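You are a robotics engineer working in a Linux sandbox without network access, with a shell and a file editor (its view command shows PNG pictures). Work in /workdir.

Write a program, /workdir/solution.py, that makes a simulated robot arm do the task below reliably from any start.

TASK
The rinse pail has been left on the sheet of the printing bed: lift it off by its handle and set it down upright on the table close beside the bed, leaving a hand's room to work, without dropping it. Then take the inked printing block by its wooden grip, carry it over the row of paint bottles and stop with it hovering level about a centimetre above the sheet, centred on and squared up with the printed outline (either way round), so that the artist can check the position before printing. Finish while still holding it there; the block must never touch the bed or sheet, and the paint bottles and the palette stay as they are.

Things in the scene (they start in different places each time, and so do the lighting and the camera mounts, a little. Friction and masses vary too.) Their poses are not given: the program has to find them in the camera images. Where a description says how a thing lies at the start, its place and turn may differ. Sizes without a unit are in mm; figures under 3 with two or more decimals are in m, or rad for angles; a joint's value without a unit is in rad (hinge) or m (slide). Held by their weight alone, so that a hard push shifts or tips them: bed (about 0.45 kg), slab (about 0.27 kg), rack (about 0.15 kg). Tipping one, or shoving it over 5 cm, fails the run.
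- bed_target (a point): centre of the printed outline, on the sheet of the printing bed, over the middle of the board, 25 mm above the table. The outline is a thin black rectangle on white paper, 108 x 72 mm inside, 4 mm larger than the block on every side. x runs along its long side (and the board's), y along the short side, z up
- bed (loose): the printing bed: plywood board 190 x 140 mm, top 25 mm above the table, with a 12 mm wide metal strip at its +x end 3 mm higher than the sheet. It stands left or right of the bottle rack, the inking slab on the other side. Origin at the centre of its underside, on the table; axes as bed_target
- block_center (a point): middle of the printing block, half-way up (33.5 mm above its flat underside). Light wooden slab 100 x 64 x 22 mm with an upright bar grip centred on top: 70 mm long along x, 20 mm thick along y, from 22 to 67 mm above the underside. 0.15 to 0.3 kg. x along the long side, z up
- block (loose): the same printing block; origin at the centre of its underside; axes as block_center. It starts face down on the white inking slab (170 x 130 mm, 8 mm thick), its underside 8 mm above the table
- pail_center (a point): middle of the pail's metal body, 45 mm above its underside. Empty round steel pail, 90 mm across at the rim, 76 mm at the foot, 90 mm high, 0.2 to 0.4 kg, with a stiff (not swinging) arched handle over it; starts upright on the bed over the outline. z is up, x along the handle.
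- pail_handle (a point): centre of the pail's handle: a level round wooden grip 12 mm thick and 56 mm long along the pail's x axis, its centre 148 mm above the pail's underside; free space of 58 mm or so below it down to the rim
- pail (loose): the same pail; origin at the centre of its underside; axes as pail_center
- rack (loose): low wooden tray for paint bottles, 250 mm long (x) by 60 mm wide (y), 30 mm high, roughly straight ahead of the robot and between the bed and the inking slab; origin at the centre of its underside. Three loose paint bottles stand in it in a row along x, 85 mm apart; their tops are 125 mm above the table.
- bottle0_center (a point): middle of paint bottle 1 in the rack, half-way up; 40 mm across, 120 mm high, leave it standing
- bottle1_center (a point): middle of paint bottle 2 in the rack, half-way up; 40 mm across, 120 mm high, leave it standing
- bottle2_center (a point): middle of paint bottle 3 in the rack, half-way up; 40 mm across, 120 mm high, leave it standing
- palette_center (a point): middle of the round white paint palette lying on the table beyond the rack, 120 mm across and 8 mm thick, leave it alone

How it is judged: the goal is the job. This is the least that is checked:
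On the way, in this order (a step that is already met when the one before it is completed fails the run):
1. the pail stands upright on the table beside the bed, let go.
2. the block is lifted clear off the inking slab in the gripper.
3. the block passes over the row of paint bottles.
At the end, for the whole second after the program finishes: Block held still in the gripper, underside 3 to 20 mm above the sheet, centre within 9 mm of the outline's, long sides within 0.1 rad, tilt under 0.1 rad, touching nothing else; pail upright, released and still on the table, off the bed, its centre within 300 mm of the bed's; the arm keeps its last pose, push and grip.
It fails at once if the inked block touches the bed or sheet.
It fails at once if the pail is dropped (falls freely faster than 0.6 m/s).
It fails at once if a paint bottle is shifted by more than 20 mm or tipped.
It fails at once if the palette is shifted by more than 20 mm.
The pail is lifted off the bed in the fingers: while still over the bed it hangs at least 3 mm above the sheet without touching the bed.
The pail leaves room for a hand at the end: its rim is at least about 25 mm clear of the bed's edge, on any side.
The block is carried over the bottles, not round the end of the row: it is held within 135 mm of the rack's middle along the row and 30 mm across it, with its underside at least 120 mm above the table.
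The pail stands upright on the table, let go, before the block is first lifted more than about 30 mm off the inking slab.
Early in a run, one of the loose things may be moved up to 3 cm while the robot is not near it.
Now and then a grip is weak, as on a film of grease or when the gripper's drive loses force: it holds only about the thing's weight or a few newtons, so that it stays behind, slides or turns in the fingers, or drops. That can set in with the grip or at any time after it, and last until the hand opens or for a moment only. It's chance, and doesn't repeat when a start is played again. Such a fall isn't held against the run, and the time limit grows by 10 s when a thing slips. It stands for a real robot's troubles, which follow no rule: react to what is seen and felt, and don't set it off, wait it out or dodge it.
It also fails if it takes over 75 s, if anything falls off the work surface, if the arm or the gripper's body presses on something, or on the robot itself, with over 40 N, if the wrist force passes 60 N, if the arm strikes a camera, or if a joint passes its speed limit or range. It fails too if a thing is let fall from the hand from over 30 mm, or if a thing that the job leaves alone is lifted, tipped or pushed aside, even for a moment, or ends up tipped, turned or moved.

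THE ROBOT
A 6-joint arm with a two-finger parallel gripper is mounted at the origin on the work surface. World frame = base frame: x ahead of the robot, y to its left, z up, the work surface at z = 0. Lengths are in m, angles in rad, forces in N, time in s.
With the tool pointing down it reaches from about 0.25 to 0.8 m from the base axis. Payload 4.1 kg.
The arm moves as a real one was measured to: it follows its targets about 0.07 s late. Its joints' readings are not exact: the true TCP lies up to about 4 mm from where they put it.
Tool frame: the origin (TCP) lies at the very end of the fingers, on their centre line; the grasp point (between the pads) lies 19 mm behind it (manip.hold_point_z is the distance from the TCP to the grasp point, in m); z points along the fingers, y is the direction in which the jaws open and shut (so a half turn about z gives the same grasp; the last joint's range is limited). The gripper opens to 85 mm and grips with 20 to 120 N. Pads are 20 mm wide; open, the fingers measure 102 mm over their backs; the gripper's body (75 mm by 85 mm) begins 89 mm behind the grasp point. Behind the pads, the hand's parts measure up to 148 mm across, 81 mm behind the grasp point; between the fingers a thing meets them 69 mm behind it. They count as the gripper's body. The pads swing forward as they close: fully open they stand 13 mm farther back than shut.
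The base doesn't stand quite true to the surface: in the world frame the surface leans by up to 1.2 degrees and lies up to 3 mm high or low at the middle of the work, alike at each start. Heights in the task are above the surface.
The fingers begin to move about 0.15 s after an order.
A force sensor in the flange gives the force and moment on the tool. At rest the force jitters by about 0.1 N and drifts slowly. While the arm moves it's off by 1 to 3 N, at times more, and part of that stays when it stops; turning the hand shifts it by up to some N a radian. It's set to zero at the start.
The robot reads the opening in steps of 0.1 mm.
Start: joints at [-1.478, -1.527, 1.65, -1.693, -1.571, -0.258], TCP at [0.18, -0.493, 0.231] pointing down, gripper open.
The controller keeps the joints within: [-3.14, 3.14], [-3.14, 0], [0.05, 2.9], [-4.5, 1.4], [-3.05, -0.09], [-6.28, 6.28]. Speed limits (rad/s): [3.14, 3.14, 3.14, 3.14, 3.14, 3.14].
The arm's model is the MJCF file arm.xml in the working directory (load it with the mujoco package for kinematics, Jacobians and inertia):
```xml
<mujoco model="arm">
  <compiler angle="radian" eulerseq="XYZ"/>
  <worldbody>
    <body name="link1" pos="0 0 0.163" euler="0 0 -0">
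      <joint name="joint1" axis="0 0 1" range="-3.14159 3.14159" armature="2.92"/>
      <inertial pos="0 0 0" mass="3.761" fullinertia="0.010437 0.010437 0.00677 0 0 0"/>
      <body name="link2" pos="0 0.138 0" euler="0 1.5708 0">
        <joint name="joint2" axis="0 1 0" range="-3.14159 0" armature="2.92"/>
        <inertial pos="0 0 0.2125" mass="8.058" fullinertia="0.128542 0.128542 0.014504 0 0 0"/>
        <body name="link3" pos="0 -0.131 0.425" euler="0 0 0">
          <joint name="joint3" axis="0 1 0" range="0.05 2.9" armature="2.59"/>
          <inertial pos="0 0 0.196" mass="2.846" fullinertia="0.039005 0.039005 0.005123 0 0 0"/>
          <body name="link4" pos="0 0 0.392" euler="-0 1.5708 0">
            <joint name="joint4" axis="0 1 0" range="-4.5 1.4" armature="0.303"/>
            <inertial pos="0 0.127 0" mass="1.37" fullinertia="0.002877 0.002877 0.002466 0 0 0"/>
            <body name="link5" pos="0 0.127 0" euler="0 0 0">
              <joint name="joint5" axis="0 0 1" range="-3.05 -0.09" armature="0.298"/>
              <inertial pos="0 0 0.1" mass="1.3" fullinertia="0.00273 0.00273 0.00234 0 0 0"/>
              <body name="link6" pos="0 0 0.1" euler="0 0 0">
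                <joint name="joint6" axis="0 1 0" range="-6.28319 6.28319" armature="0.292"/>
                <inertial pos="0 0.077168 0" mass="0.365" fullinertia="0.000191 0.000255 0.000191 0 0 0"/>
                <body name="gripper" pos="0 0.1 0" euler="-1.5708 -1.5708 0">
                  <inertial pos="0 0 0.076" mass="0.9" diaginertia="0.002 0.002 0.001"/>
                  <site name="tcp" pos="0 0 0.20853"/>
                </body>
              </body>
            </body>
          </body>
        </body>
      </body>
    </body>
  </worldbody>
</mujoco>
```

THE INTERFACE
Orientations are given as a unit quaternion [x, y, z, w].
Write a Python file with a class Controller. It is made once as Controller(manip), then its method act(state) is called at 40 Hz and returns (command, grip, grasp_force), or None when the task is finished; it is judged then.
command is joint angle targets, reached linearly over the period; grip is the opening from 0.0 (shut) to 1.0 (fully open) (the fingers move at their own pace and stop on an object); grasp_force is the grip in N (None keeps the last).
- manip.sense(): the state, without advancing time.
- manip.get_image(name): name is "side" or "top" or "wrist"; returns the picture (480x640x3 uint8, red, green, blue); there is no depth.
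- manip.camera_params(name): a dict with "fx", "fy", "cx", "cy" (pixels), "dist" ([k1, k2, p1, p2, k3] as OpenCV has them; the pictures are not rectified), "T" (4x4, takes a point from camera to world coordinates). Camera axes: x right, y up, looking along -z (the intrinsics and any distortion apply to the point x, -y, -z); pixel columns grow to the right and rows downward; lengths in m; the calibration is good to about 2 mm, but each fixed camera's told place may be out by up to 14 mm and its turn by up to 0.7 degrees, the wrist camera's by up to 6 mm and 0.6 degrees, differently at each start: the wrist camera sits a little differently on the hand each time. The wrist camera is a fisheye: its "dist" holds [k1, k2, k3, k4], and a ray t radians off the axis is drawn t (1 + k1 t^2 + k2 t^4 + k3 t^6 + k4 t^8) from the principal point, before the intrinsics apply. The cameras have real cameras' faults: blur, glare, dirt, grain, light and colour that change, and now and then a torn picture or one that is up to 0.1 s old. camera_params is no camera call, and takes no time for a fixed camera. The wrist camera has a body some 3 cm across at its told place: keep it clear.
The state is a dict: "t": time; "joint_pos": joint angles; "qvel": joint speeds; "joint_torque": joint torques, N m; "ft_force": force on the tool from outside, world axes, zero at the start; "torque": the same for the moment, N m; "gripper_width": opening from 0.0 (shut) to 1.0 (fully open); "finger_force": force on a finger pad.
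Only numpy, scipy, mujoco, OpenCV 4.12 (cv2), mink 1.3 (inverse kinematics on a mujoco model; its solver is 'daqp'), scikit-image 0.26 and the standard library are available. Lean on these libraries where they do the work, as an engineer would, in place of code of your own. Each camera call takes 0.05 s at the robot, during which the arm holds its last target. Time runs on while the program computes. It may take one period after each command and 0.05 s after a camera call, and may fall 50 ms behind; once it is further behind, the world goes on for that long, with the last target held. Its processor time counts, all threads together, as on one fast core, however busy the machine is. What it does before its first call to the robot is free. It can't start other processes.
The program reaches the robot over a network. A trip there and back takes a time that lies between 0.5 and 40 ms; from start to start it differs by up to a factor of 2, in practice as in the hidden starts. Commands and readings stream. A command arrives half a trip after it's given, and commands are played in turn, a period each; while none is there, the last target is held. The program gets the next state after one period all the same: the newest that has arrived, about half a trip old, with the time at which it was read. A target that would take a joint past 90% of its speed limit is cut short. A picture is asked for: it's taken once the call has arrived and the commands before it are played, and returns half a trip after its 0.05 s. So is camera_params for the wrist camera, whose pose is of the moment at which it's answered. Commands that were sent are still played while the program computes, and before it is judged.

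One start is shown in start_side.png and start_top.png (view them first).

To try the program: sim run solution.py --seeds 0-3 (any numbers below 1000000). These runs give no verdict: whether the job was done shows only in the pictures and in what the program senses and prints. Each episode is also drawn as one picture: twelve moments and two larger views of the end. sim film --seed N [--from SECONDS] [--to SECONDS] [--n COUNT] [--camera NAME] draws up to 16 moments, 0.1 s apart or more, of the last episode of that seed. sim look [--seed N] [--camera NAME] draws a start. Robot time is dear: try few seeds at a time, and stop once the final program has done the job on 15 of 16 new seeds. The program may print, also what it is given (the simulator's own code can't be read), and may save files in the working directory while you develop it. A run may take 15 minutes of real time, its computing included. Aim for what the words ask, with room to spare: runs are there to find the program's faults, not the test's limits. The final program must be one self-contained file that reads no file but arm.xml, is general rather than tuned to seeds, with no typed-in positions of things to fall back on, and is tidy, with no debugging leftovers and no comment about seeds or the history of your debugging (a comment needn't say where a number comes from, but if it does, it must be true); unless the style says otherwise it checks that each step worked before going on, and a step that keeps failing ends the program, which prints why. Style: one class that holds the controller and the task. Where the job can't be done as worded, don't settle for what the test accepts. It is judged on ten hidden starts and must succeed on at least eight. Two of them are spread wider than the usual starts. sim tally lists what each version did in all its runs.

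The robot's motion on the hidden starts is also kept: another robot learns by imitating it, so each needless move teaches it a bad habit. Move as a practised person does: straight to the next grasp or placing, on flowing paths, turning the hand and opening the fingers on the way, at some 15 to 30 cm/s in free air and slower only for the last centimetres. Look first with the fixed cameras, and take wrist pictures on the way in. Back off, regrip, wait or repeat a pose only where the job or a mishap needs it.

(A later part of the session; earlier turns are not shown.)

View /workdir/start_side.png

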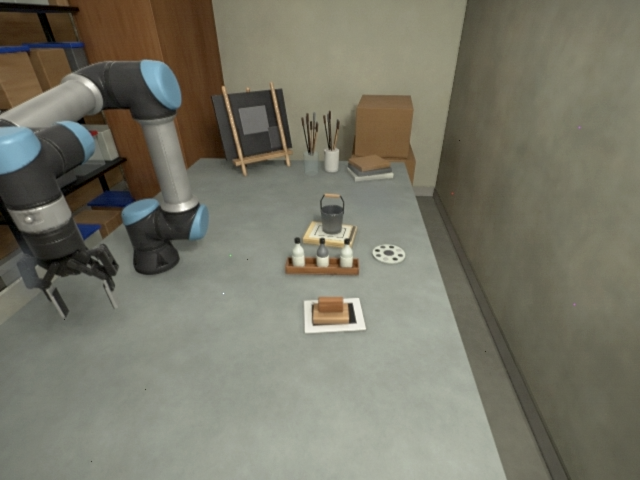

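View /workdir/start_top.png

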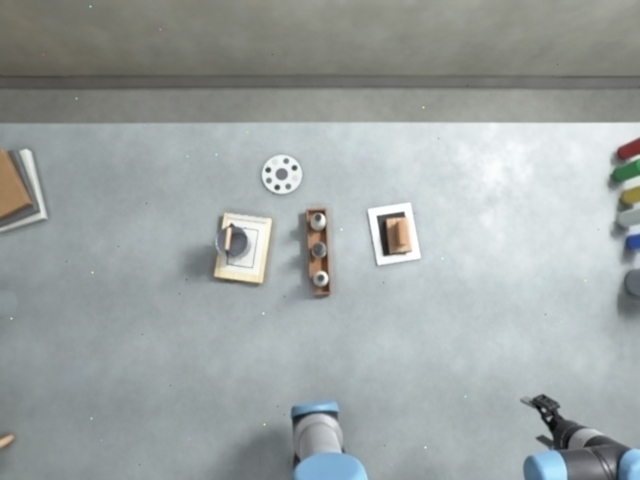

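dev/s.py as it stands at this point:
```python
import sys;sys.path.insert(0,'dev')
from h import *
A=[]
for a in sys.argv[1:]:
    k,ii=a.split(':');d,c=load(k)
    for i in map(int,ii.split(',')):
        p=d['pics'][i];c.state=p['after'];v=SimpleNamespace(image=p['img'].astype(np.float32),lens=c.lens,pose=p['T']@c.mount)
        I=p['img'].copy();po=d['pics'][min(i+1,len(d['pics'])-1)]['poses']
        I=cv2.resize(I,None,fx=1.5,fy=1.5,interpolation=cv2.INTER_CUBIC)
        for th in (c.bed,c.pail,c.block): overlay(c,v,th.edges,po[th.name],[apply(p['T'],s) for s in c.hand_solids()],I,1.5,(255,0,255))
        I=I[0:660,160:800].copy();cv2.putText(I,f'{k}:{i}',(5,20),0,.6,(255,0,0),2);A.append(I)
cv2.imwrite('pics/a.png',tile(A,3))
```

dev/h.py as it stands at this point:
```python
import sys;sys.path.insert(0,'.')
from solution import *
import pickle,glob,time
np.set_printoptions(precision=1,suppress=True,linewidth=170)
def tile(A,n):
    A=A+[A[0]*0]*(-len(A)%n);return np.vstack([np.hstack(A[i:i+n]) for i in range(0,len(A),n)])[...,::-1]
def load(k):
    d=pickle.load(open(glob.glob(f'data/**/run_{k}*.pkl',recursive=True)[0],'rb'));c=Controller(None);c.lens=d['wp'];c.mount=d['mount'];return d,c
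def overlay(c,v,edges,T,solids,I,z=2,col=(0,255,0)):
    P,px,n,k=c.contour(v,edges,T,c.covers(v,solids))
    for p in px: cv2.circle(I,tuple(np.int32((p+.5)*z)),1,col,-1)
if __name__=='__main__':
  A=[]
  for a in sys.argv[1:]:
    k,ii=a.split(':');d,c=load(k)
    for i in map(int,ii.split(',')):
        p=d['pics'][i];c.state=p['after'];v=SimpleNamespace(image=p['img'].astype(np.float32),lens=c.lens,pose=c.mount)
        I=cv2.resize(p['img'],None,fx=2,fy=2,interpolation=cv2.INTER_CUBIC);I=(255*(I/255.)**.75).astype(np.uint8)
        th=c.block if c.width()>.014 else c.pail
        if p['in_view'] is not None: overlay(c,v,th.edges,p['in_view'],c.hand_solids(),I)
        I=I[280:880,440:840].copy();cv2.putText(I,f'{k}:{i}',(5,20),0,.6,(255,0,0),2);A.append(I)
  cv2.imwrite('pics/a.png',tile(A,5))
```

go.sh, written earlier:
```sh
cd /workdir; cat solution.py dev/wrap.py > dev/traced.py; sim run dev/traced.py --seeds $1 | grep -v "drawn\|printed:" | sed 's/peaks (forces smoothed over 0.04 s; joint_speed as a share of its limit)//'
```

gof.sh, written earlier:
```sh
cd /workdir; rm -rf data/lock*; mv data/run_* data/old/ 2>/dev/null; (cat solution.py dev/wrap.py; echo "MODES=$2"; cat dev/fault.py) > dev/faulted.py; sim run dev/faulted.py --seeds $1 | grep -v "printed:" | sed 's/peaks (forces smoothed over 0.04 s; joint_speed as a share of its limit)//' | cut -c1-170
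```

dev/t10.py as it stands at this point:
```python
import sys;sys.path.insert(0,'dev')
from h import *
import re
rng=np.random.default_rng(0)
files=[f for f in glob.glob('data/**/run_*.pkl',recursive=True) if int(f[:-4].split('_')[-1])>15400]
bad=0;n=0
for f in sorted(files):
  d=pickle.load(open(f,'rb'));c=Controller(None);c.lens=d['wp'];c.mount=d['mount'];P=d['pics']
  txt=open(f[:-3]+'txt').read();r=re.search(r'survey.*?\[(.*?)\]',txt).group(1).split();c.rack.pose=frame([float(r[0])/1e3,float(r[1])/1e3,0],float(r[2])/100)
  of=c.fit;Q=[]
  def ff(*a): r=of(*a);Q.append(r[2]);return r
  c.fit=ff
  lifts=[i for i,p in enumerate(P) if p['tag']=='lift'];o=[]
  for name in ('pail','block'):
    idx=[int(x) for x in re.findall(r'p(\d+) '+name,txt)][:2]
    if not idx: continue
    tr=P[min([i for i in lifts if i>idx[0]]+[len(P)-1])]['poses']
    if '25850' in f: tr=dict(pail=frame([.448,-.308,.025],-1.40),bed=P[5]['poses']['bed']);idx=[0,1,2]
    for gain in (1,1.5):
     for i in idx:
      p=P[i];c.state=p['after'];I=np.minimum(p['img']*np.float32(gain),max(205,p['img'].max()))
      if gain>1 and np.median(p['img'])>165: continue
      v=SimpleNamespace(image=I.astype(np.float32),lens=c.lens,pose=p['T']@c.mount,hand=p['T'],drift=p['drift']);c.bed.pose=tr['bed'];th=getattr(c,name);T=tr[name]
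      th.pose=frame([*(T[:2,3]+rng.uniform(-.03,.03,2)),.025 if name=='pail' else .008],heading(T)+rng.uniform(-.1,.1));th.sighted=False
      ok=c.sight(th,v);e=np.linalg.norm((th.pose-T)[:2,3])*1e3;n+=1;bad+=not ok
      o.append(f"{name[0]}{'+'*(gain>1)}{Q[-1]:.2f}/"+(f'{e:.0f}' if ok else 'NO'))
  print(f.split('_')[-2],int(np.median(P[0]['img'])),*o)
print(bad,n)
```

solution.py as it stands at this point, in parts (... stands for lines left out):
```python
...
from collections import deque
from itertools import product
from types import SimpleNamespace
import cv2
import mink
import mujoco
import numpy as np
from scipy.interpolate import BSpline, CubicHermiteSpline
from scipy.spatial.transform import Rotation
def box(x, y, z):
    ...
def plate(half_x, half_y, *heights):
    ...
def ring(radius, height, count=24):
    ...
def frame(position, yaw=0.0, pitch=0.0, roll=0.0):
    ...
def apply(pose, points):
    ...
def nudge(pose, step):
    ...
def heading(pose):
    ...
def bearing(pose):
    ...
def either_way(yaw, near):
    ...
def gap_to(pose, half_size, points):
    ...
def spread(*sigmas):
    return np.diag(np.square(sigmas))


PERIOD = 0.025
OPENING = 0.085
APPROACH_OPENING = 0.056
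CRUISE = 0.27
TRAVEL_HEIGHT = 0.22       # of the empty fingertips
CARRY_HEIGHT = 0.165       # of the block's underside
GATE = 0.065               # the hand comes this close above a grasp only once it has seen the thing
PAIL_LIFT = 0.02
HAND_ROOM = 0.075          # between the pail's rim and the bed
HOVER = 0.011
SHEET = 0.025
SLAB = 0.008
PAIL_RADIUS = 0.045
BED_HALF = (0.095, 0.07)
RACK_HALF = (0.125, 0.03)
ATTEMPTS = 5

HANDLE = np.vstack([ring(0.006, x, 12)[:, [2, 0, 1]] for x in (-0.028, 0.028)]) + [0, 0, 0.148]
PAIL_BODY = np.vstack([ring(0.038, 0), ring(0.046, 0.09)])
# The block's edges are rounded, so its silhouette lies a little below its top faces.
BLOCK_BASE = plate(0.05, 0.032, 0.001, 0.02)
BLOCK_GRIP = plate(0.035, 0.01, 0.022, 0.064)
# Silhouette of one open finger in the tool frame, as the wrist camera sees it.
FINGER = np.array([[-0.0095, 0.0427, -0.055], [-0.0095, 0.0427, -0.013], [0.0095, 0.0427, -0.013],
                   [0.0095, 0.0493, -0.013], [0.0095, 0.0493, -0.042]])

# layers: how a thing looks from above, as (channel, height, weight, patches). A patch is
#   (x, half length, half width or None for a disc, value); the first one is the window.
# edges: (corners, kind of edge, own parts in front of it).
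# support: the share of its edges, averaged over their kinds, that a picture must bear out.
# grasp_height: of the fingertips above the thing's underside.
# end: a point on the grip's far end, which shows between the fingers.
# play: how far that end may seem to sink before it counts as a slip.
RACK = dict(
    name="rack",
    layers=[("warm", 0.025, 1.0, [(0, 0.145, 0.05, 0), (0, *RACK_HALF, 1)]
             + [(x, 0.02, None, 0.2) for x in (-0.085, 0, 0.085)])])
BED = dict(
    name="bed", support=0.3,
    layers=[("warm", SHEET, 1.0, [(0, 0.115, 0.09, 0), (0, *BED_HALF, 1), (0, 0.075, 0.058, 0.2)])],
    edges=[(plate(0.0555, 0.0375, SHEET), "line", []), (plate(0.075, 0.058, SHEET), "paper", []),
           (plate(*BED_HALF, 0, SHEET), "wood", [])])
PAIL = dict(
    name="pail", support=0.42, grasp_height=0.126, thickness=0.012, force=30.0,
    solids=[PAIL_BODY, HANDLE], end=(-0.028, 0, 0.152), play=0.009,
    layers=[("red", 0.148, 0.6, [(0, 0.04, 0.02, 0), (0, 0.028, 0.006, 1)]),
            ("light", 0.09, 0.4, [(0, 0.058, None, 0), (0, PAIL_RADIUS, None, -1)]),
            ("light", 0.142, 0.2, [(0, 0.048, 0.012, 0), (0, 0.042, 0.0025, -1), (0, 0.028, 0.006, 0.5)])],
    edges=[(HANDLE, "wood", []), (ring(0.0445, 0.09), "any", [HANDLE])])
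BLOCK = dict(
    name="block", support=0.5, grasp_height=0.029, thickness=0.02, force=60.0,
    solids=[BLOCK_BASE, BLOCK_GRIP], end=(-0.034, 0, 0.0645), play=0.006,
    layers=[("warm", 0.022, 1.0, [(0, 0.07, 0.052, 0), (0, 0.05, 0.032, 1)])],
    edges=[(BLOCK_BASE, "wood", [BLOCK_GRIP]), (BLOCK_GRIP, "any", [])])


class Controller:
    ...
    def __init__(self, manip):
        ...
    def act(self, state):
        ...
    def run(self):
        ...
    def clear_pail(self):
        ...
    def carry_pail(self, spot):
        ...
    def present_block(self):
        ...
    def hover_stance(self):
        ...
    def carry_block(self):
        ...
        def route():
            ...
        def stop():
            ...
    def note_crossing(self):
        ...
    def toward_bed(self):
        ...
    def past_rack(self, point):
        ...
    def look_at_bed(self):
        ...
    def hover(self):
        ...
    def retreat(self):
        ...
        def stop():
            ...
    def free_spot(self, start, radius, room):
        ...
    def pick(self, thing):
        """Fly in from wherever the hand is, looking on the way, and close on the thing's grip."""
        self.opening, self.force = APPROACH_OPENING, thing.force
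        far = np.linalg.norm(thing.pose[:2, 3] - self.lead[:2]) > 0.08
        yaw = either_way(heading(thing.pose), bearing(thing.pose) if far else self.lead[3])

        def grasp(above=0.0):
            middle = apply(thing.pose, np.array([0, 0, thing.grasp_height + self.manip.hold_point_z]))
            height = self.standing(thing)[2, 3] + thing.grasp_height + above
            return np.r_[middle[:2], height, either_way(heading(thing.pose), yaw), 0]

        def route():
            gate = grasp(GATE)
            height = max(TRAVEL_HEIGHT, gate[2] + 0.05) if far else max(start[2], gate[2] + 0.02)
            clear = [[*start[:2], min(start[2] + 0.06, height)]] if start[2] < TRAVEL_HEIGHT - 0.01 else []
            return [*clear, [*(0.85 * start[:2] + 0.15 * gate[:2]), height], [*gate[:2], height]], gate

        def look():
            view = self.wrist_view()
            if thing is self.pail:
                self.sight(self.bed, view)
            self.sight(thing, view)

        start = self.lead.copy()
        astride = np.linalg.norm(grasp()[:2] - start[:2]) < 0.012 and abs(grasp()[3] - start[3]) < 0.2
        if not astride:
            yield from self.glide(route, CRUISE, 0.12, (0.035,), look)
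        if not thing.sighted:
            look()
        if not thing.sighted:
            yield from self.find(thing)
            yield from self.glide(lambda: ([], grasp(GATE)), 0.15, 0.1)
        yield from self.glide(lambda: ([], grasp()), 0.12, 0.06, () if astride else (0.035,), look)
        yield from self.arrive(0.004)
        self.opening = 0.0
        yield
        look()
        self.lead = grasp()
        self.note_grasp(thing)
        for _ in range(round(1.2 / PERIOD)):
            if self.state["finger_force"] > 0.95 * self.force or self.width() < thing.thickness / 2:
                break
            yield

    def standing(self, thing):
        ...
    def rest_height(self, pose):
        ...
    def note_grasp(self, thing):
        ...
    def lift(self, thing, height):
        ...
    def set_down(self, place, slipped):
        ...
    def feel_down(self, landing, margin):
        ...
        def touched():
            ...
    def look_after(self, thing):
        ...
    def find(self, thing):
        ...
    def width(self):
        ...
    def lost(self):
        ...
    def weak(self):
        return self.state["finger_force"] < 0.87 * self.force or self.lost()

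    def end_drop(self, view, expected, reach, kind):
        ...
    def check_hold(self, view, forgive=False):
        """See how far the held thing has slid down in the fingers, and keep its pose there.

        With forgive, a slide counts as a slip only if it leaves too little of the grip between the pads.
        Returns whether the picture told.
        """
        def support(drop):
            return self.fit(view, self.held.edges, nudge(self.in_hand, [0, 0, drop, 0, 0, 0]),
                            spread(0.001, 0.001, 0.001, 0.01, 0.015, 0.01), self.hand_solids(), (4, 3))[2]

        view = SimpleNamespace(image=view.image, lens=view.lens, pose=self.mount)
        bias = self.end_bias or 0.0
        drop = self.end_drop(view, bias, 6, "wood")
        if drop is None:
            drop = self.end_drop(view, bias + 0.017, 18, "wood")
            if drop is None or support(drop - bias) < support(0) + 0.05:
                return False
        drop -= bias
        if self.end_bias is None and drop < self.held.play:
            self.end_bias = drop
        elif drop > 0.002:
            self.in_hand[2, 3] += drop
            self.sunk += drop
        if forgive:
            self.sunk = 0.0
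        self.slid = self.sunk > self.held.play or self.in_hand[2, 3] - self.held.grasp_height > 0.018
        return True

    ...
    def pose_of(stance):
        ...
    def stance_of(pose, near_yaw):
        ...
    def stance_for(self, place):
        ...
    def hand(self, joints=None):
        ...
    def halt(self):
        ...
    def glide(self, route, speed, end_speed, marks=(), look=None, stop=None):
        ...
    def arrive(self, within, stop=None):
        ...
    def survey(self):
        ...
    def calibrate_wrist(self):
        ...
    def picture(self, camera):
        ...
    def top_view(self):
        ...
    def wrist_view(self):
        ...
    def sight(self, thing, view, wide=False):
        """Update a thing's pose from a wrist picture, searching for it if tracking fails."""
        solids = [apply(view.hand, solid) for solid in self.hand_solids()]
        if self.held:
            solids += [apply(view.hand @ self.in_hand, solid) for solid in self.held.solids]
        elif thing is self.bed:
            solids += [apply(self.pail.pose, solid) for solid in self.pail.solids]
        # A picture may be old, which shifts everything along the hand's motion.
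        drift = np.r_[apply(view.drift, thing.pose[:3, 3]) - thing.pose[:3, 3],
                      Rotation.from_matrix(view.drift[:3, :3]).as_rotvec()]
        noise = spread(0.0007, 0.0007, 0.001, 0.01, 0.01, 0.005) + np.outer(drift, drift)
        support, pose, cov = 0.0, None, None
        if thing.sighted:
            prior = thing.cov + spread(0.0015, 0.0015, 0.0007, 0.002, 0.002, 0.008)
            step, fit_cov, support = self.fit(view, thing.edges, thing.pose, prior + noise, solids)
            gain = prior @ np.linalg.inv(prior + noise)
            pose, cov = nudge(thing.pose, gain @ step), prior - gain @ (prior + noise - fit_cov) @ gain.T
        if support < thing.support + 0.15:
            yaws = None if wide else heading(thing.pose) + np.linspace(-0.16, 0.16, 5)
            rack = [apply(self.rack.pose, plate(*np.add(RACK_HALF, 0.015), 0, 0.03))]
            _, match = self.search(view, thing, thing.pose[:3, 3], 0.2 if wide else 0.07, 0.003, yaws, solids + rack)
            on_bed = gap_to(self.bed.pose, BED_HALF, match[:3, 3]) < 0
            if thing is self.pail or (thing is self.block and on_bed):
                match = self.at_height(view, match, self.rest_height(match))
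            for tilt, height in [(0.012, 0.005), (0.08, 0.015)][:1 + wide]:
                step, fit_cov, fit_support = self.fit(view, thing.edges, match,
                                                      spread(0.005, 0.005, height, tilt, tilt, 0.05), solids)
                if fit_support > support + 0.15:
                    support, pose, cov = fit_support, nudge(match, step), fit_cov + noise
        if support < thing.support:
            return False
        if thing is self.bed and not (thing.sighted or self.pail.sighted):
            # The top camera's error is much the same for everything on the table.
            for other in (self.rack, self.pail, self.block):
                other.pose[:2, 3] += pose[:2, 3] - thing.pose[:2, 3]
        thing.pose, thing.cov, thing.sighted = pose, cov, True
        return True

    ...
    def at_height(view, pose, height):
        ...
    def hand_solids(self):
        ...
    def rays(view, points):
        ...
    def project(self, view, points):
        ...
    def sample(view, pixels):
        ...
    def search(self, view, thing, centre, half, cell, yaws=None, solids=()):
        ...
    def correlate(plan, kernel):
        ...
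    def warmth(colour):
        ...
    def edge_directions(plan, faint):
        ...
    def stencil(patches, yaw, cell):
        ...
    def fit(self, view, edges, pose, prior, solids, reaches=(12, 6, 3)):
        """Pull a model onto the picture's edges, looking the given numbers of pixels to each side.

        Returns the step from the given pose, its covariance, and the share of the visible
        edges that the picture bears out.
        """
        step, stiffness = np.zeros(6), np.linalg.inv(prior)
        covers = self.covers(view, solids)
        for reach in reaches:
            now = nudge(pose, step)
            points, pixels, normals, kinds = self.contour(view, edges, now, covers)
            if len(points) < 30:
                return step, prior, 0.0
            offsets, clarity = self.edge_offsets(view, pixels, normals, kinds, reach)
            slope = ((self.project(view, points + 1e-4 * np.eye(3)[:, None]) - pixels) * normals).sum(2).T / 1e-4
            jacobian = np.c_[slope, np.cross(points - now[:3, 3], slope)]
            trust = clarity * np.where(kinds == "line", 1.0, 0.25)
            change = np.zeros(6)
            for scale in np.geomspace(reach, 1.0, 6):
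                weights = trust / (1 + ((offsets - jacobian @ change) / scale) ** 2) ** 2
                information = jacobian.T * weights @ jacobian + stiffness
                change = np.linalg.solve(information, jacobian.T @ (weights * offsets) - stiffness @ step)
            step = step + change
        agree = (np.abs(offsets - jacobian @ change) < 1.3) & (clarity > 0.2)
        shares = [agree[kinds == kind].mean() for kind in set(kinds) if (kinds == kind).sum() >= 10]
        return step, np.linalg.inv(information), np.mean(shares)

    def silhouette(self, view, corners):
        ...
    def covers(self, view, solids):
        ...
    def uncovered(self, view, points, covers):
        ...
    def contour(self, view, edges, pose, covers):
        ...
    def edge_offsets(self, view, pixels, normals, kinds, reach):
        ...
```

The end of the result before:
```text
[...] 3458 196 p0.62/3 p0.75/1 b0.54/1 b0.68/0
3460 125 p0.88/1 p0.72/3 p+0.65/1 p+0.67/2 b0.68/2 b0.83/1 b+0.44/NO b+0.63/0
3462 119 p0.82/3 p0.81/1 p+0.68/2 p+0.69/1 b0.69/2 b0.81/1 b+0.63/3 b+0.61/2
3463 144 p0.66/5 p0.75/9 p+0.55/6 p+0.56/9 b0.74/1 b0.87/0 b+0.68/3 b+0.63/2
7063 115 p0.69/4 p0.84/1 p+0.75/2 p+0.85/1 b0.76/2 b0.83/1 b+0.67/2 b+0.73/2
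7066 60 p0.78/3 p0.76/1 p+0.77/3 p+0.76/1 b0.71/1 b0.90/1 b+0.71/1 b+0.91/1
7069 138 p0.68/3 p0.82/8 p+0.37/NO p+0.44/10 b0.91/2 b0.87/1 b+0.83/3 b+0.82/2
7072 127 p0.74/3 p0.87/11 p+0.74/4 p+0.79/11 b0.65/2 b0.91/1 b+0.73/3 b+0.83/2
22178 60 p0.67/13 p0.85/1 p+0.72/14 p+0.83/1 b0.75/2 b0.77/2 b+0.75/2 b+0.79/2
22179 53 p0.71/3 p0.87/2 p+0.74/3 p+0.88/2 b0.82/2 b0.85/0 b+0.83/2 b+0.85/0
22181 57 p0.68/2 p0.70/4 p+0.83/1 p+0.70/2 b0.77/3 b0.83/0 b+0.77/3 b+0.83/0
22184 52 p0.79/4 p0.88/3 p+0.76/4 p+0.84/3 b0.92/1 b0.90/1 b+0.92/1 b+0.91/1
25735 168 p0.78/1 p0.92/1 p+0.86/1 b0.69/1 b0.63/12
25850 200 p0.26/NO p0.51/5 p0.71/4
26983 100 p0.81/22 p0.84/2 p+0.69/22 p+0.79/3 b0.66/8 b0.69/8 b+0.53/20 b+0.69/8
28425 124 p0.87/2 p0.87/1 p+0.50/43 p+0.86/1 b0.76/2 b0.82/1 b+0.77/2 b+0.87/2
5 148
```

```bash
cd /workdir; grep -h "block" data/run_25735*.txt | head -4; python dev/s.py 26983:6,7,8 25735:5,6,7 11456:0 28425:0 25850:0
```

View /workdir/pics/a.png

```text
11.32 p5 block True S1.92 0.74 [ 564.5 -151.1   16.4] [  0.    1.8 -24.5] hand [ 537.9 -130.8  170.5] v 0.24
11.91 p6 block True 0.83 [ 565.2 -152.2   14.8] [ -0.5   2.4 -24.2] hand [ 564.5 -150.2  103.8] v 0.12
12.64 p7 block True 0.79 [ 565.1 -151.8    9.7] [ -1.2   2.4 -24.1] hand [ 564.9 -151.    45. ] v 0.02
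13.47 > carry_block [ 564.6 -150.7   64.1]
```

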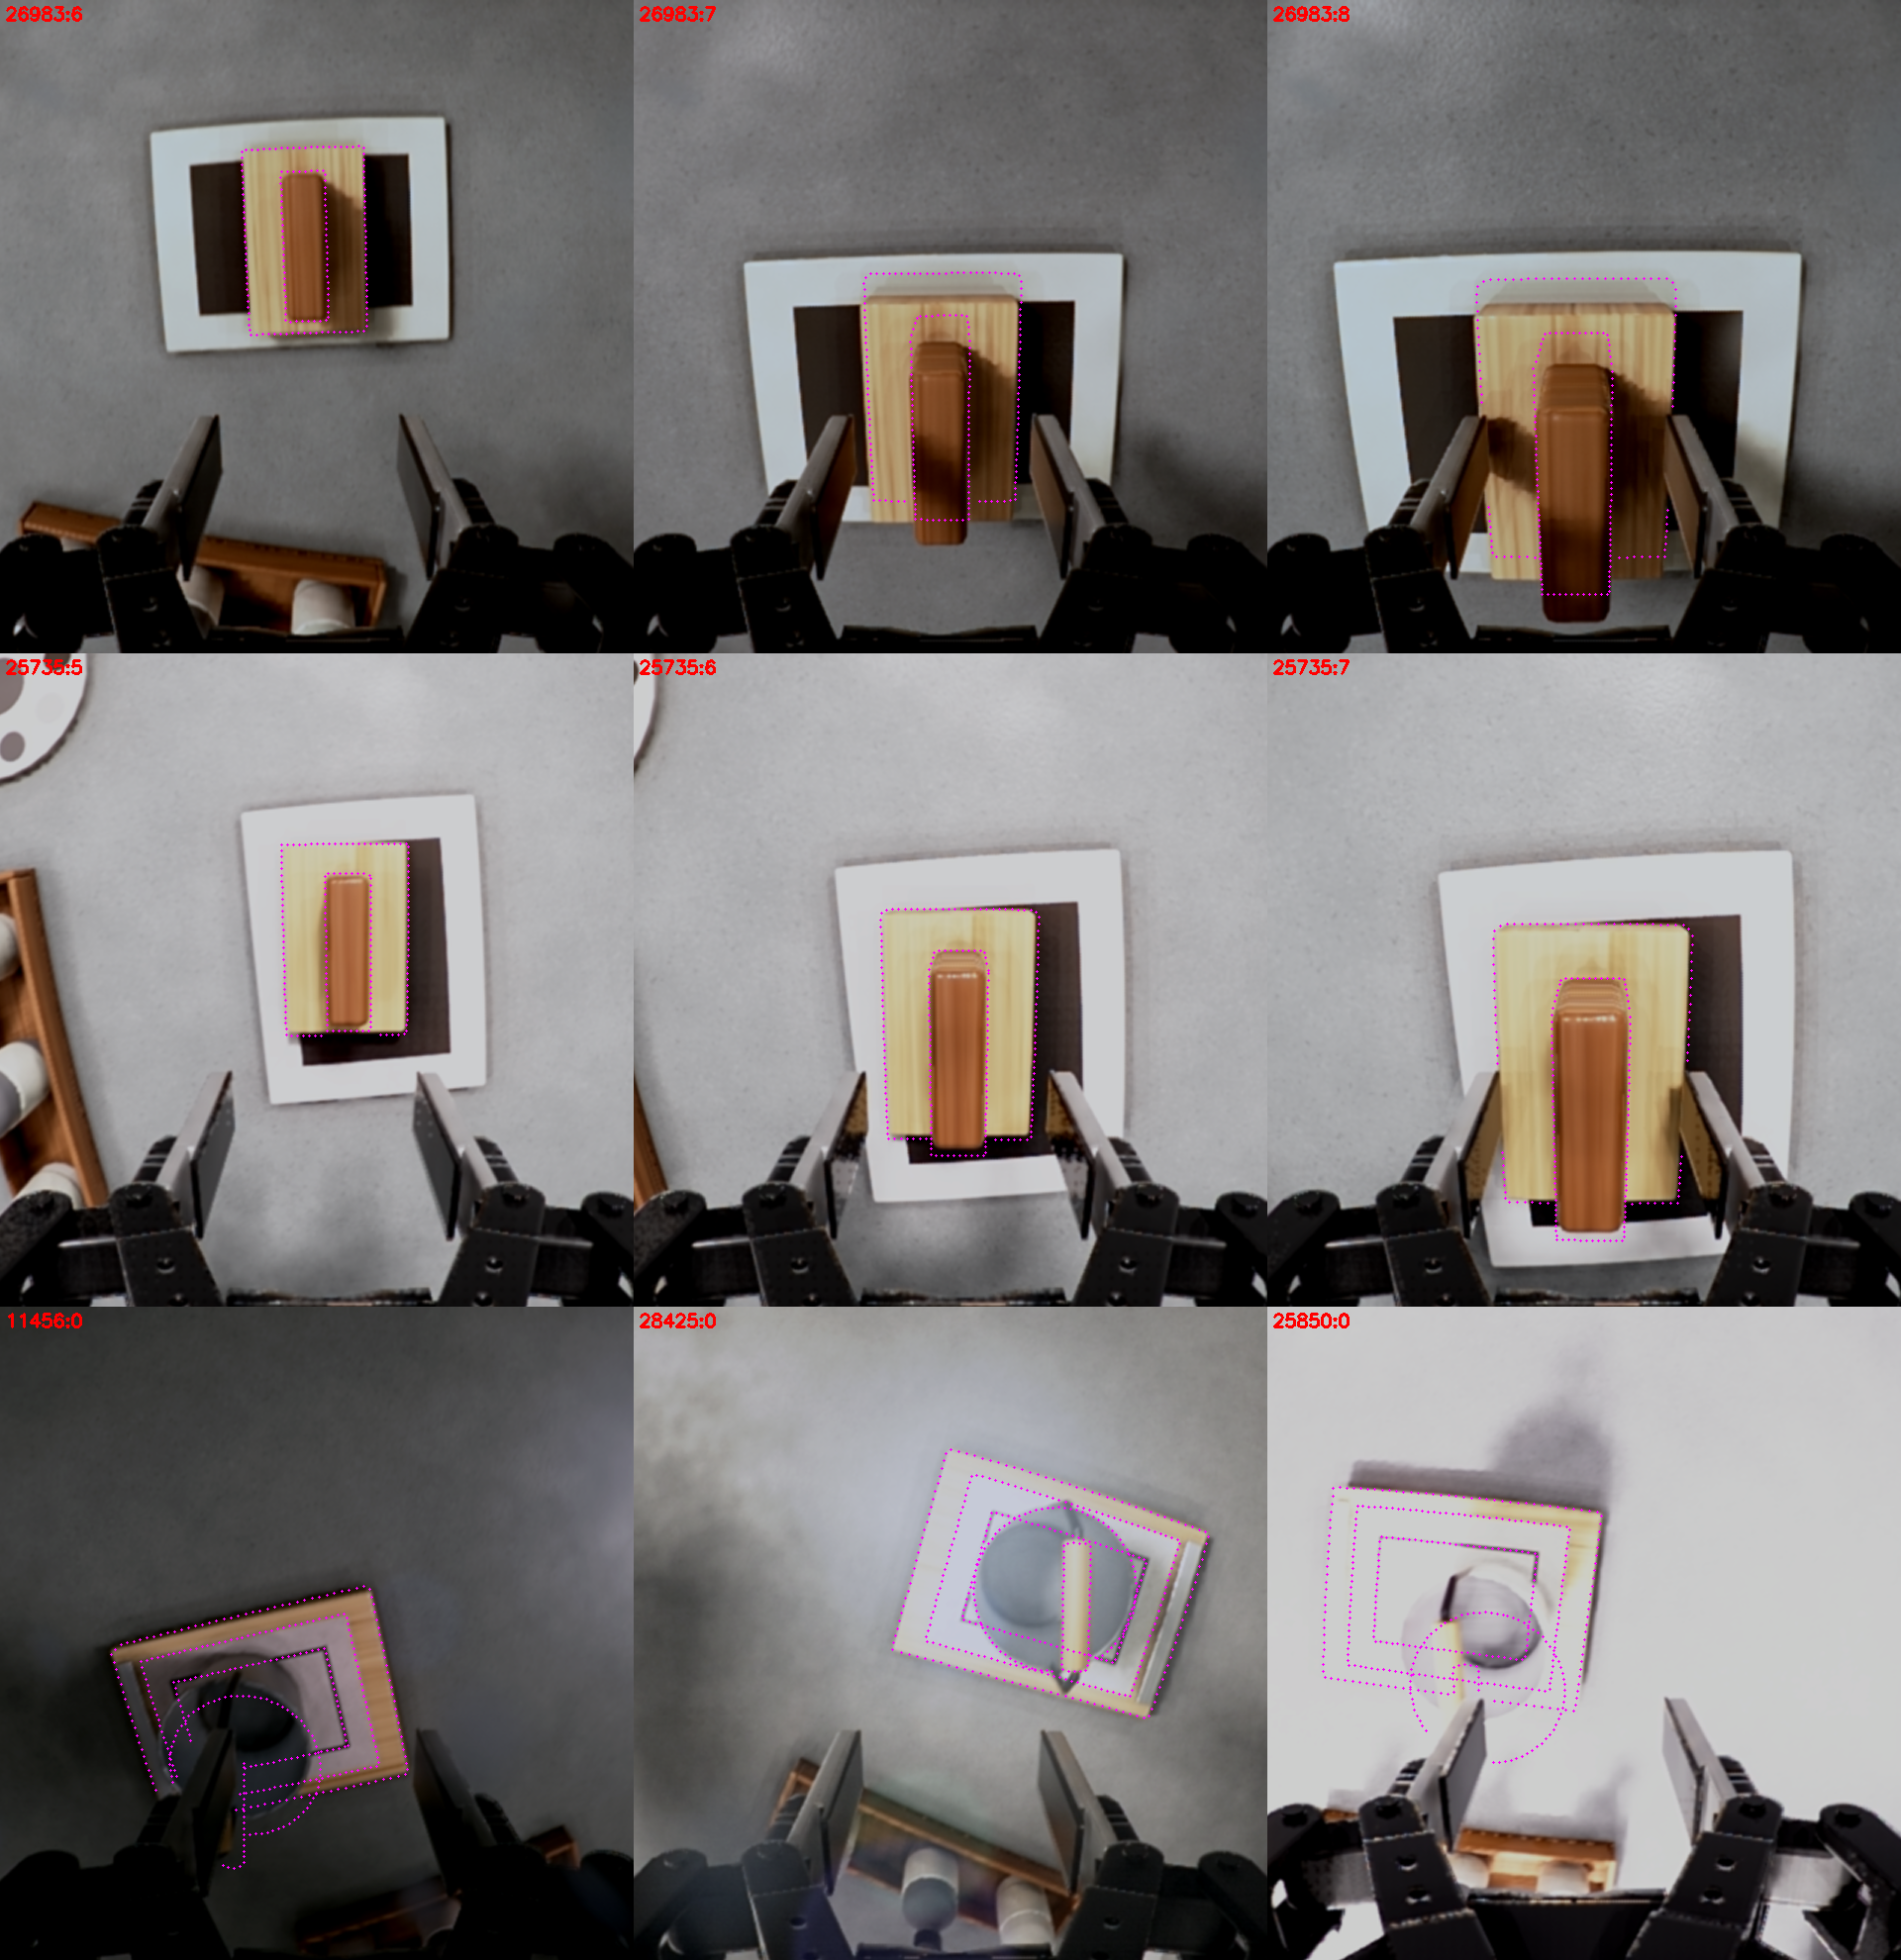

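```bash
cd /workdir; python - <<'E'
s=open('solution.py').read()
def rep(a,b):
    global s
    assert s.count(a)==1,(s.count(a),a); s=s.replace(a,b)
rep("""        shares = [agree[kinds == kind].mean() for kind in set(kinds) if (kinds == kind).sum() >= 10]
        return step, np.linalg.inv(information), np.mean(shares)""",
"""        # Short ends count as much as long sides, or a model slid along its length would pass.
        ends = np.abs(slope @ now[:3, 0]) > np.abs(slope @ now[:3, 1])
        groups = [(kinds == kind) & (ends == end) for kind in set(kinds) for end in (False, True)]
        return step, np.linalg.inv(information), np.mean([agree[group].mean() for group in groups if group.sum() > 4])""")
rep("averaged over their kinds,","averaged over kinds and directions,")
rep("""            prior = thing.cov + spread(0.0015, 0.0015, 0.0007, 0.002, 0.002, 0.008)
            step, fit_cov, support = self.fit(view, thing.edges, thing.pose, prior + noise, solids)
""","""            prior = thing.cov + spread(*[thing.doubt] * 3, 0.002, 0.002, 0.01)
            doubt = np.sqrt(np.trace((prior + noise)[:2, :2])) / np.linalg.norm((thing.pose - view.pose)[:3, 3])
            reach = int(np.clip(2.5 * doubt * view.lens["fx"], 8, 22))
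            step, fit_cov, support = self.fit(view, thing.edges, thing.pose, prior + noise, solids, (reach, 7, 3))
""")
rep("if support < thing.support + 0.15:","if support < thing.support + 0.2:")
rep("if fit_support > support + 0.15:","if fit_support > support + 0.1:")
rep('name="bed", support=0.3,','name="bed", support=0.3, doubt=0.0012,')
rep('name="pail", support=0.42,','name="pail", support=0.42, doubt=0.003,')
rep('name="block", support=0.5,','name="block", support=0.45, doubt=0.003,')
rep("# grasp_height:","# doubt: how far one picture's reading may differ from the last one's.\n# grasp_height:")
open('solution.py','w').write(s)
E
cat > dev/t11.py <<'E'
import sys;sys.path.insert(0,'dev')
from h import *
import re
# replay the approaches in sequence; compare with a fresh search + fit of the last, at-rest picture
for f in sorted(glob.glob('data/**/run_*.pkl',recursive=True)):
  if int(f[:-4].split('_')[-1])<15290 or '25850' in f: continue
  d=pickle.load(open(f,'rb'));c=Controller(None);c.lens=d['wp'];c.mount=d['mount'];P=d['pics']
  txt=open(f[:-3]+'txt').read();r=re.search(r'survey.*?\[(.*?)\]',txt).group(1).split();c.rack.pose=frame([float(r[0])/1e3,float(r[1])/1e3,0],float(r[2])/100)
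  for th in (c.bed,c.pail,c.block): th.pose=P[0]['poses'][th.name].copy()
  of=c.fit;Q=[]
  def ff(*a): r=of(*a);Q.append(r[2]);return r
  c.fit=ff;o=[]
  def V(i):
      p=P[i];c.state=p['after'];return SimpleNamespace(image=p['img'].astype(np.float32),lens=c.lens,pose=p['T']@c.mount,hand=p['T'],drift=p['drift'])
  for name in ('pail','block'):
    idx=[]
    for x in re.findall(r'p(\d+) '+name,txt):
        if not idx or int(x)==idx[-1]+1: idx.append(int(x))
    if len(idx)>3: idx=[idx[0]]+idx[-2:]
    th=getattr(c,name);H=[]
    for i in idx:
        if name=='pail': c.sight(c.bed,V(i))
        Q.clear();ok=c.sight(th,V(i));H.append(('/'.join(f'{q*100:.0f}' for q in Q)+'X'*(not ok),apply(th.pose,np.array([0,0,.148 if name=='pail' else 0]))))
    T=th.pose;o.append(' | '+' '.join(f"{q}({np.linalg.norm((p-H[-1][1])[:2])*1e3:.0f},{(p-H[-1][1])[2]*1e3:.0f})" for q,p in H))
    if name=='block':
        li=idx[-1]+1;p=P[li];c.held=th;c.lead=None;hand=[l for l in d['log'] if l[2]=='lift' and l[0]['t']>P[idx[-1]]['after']['t']][0][0]['joint_pos']
        c.lead=c.stance_of(c.hand(hand),0);c.note_grasp(th);told=c.check_hold(V(li));o.append(f'bias {c.end_bias and round(c.end_bias*1e3,1)} slid {c.slid} tablez-pred {(T[2,3]-.008+.0015+.011*T[1,3])*1e3:.1f} bed {(c.bed.pose[2,3]+.0015+.011*c.bed.pose[1,3])*1e3:.1f}')
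  print(f.split('_')[-2],int(np.median(P[0]['img'])),*o)
E
python dev/t11.py; python dev/t10.py | grep "NO\|^[0-9]* [0-9]*$\|/[1-9][0-9]"
```

```text
10366 119  | 60(3,-2) 75(1,-3) 79(0,0)  | 87(1,-0) 90(1,-0) 87(0,0) bias 0.8 slid False tablez-pred 1.2 bed 0.1
10532 124  | 78(5,1) 77(1,0) 78(0,0)  | 78(1,1) 89(0,0) 88(0,0) bias 0.5 slid False tablez-pred 0.8 bed -1.5
10879 72  | 69(3,-1) 73(1,-1) 78(0,0)  | 87(2,1) 89(1,1) 84(0,0) bias -0.8 slid False tablez-pred -1.1 bed 1.0
11456 54  | 43(17,-3) 30/65(0,1) 78(0,0)  | 76(1,1) 79(1,1) 82(0,0) bias -1.7 slid False tablez-pred -0.8 bed -1.5
22592 119  | 73(2,-0) 85(1,-1) 75(0,0)  | 64(2,5) 90(1,4) 86(0,0) bias 1.0 slid False tablez-pred 1.1 bed -0.3
22595 59  | 62(3,-1) 96(1,-1) 83(0,0)  | 79(2,2) 78(0,2) 78(0,0) bias -0.1 slid False tablez-pred -1.4 bed 0.2
22596 93  | 66(3,3) 85(1,2) 79(0,0)  | 84(2,-2) 88(0,-1) 87(0,0) bias -1.3 slid False tablez-pred 0.6 bed -3.4
22599 195  | 53(10,3) 51/74(3,-3) 74(0,0)  | 64(1,3) 68(0,1) 68(0,0) bias 2.7 slid False tablez-pred 2.2 bed 1.4
25856 107  | 60(1,-4) 84(1,-6) 86(0,0)  | 66(2,1) 79(1,0) 78(0,0) bias 0.5 slid False tablez-pred -1.8 bed -0.5
25997 60  | 81(1,3) 77(1,2) 75(0,0)  | 95(9,-2) 83(1,2) 84(0,0) bias -2.4 slid False tablez-pred -3.6 bed -3.3
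26107 140  | 71(8,1) 89(1,-2) 80(0,0)  | 88(2,1) 78(0,2) 78(0,0) bias -2.7 slid False tablez-pred -2.8 bed -0.3
29233 107  | 60(5,-3) 70(1,-2) 78(0,0)  | 84(1,-3) 90(0,-3) 85(0,0) bias -0.9 slid False tablez-pred 0.4 bed -1.4
3458 196  | 58(3,5) 75(1,2) 73(0,0)  | 59(1,1) 71(0,-0) 60/31(0,0) bias 2.4 slid False tablez-pred 1.8 bed 1.1
3460 125  | 85(0,-1) 84(1,-1) 76(0,0)  | 69(2,1) 84(1,2) 80(0,0) bias -2.2 slid False tablez-pred -2.3 bed 1.0
3462 119  | 67(4,-0) 84(1,-0) 83(0,0)  | 67(4,0) 82(2,-0) 71(0,0) bias 2.6 slid False tablez-pred 1.0 bed 0.5
3463 144  | 51(5,1) 76(0,-1) 75(0,0)  | 78(1,0) 85(1,0) 88(0,0) bias 0.8 slid False tablez-pred 0.7 bed -0.6
7063 115  | 71(2,3) 79(1,3) 84(0,0)  | 77(2,1) 85(1,2) 78(0,0) bias 0.7 slid False tablez-pred 0.4 bed -1.3
7066 60  | 74(3,1) 79(0,1) 76(0,0)  | 75(2,-2) 91(0,-2) 82(0,0) bias -0.9 slid False tablez-pred 1.6 bed -0.2
7069 138  | 68(3,3) 85(1,2) 81(0,0)  | 89(2,1) 91(1,1) 89(0,0) bias -0.2 slid False tablez-pred 1.2 bed -0.9
7072 127  | 71(3,2) 76(0,2) 84(0,0)  | 71(2,1) 89(1,1) 87(0,0) bias -0.5 slid False tablez-pred 1.2 bed -1.4
22178 60  | 70(15,-2) 34/77(2,-8) 76(0,0)  | 80(2,0) 77(1,-3) 84(0,0) bias -0.8 slid False tablez-pred 1.4 bed -2.0
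22179 53  | 65(4,3) 81(1,2) 81(0,0)  | 85(2,-2) 82(0,-1) 82(0,0) bias 0.1 slid False tablez-pred 1.3 bed -1.4
22181 57  | 71(3,-0) 71(3,-0) 81(0,0)  | 80(3,-1) 87(1,1) 85(0,0) bias -0.3 slid False tablez-pred 0.7 bed 0.9
22184 52  | 74(2,-1) 76(1,-2) 81(0,0)  | 90(1,0) 90(1,-0) 82(0,0) bias -0.6 slid False tablez-pred 0.7 bed -3.1
25735 168  | 67(1,-1) 86(1,-1) 84(0,0)  | 66(1,9) 73(1,6) 73(0,0) bias -0.9 slid False tablez-pred -0.5 bed 1.4
26983 100  | 74(21,-12) 20/78(0,-2) 70(0,0)  | 67(16,-6) 51/70(1,-0) 70(0,0) bias -1.3 slid False tablez-pred 0.1 bed -0.0
28425 124  | 79(1,1) 83(1,1) 88(0,0)  | 79(2,4) 76(2,5) 77(0,0) bias -2.2 slid False tablez-pred -5.0 bed 1.3
10366 119 p0.62/3 p0.68/1 p+0.70/2 p+0.67/2 b0.88/1 b0.89/0 b+0.49/14 b+0.29/NO
11456 54 p0.37/NO p0.80/2 p+0.46/47 p+0.80/3 b0.76/1 b0.75/0 b+0.76/1 b+0.76/0
3460 125 p0.86/1 p0.66/3 p+0.69/1 p+0.69/2 b0.69/2 b0.75/1 b+0.44/NO b+0.54/0
7069 138 p0.67/3 p0.78/8 p+0.40/NO p+0.44/10 b0.89/2 b0.86/1 b+0.77/3 b+0.77/2
7072 127 p0.73/3 p0.87/11 p+0.61/4 p+0.71/11 b0.71/2 b0.88/1 b+0.71/3 b+0.75/2
22178 60 p0.70/13 p0.79/1 p+0.75/14 p+0.78/1 b0.78/2 b0.78/2 b+0.78/2 b+0.78/2
25735 168 p0.70/1 p0.87/1 p+0.79/1 b0.65/1 b0.52/12
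25850 200 p0.21/NO p0.43/5 p0.56/4
26983 100 p0.73/22 p0.81/2 p+0.64/22 p+0.71/3 b0.67/8 b0.69/8 b+0.45/NO b+0.69/8
28425 124 p0.80/2 p0.86/1 p+0.45/43 p+0.81/1 b0.79/2 b0.74/1 b+0.82/2 b+0.86/2
6 148
```

```bash
cd /workdir; python - <<'E'
s=open('solution.py').read()
def rep(a,b):
    global s
    assert s.count(a)==1,(s.count(a),a); s=s.replace(a,b)
rep("""        if self.end_bias is None and drop < self.held.play:
            self.end_bias = drop
""","""        if self.end_bias is None and drop < self.held.play:
            # A first small reading is the error of the earlier estimate, or for the pail that of this one.
            self.end_bias = drop if self.held is self.pail else 0.0
            self.in_hand[2, 3] += drop - self.end_bias
""")
rep("< 0.87 * self.force","< self.force - 4")
rep("> 0.95 * self.force or","> self.force - 2 or")
open('solution.py','w').write(s)
E
mv data/run_* data/old/; bash dev/go.sh 24,25 | cut -c1-150; mv data/run_* data/old/;  bash dev/gof.sh 27-29 "[('drop','past'),('drop','rise'),('drop','past')]"
```

```text
seed 24: ran (16.87 s, 0.61 s of it while the program computed)
  : {'wrist_N': 5.12, 'joint_speed': 0.27}
    4.06 WEAK 0.0 56.0 find
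    4.46 firm 32.7 9.7 lift
    The block hovers over the outline.
    est [ 0.3  0.3 12.1] inhand [-0.3  0.  32.6] bias 0.0 room 76 crossed True
    /workdir/data/run_2916_15935 14 pics
seed 25: ran (18.17 s, 0.42 s of it while the program computed)
  : {'wrist_N': 10.19, 'joint_speed': 0.23}
    The block hovers over the outline.
    est [ 0.4 -0.3 11.8] inhand [ 0.5  0.  27. ] bias 0.0 room 77 crossed True
    /workdir/data/run_2915_15935 12 pics
2 run
seed 27: ran (33.14 s, 1.87 s of it while the program computed)
  : {'wrist_N': 44.23, 'joint_speed': 0.31}
    FAULT ('drop', 'past')
    fault at 13.5167
    13.69 WEAK 45.6 18.4 retreat
    13.97 firm 0.0 6.9 set_down
    The block slipped; taking it again.
    The block slipped; taking it again.
    The block slipped; taking it again.
    The block slipped; taking it again.
    The block slipped; taking it again.
    Stopped: the block could not be held.
    /workdir/data/run_5554_15984 31 pics
seed 28: ran (18.23 s, 0.44 s of it while the program computed)
  : {'wrist_N': 6.8, 'joint_speed': 0.35}
    FAULT ('drop', 'past')
    6.76 WEAK 21.5 10.3 carry_pail
    6.83 firm 34.2 9.5 carry_pail
    fault at 16.7083
    Stopped: there is no room for the block beside the bed.
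    est [  19.7 -116.8  137.5] inhand [-0.   0.  27.6] bias 0.0 room 76 crossed True
    /workdir/data/run_5557_15960 10 pics
seed 29: ran (23.36 s, 0.62 s of it while the program computed)
  : {'wrist_N': 16.55, 'joint_speed': 0.55}
    FAULT ('drop', 'rise')
    fault at 13.9167
    14.12 WEAK 3.1 20.1 retreat
    14.37 firm 0.0 8.0 set_down
    The block slipped; taking it again.
    The block hovers over the outline.
    est [ 1.3 -0.3 12.9] inhand [-3.9  0.  29. ] bias 0.0 room 75 crossed True
    /workdir/data/run_5555_15967 19 pics
seed 27 drawn, picture: /workdir/pics/film_53_27.png
seed 28 drawn, picture: /workdir/pics/film_53_28.png
seed 29 drawn, picture: /workdir/pics/film_53_29.png
3 run
```

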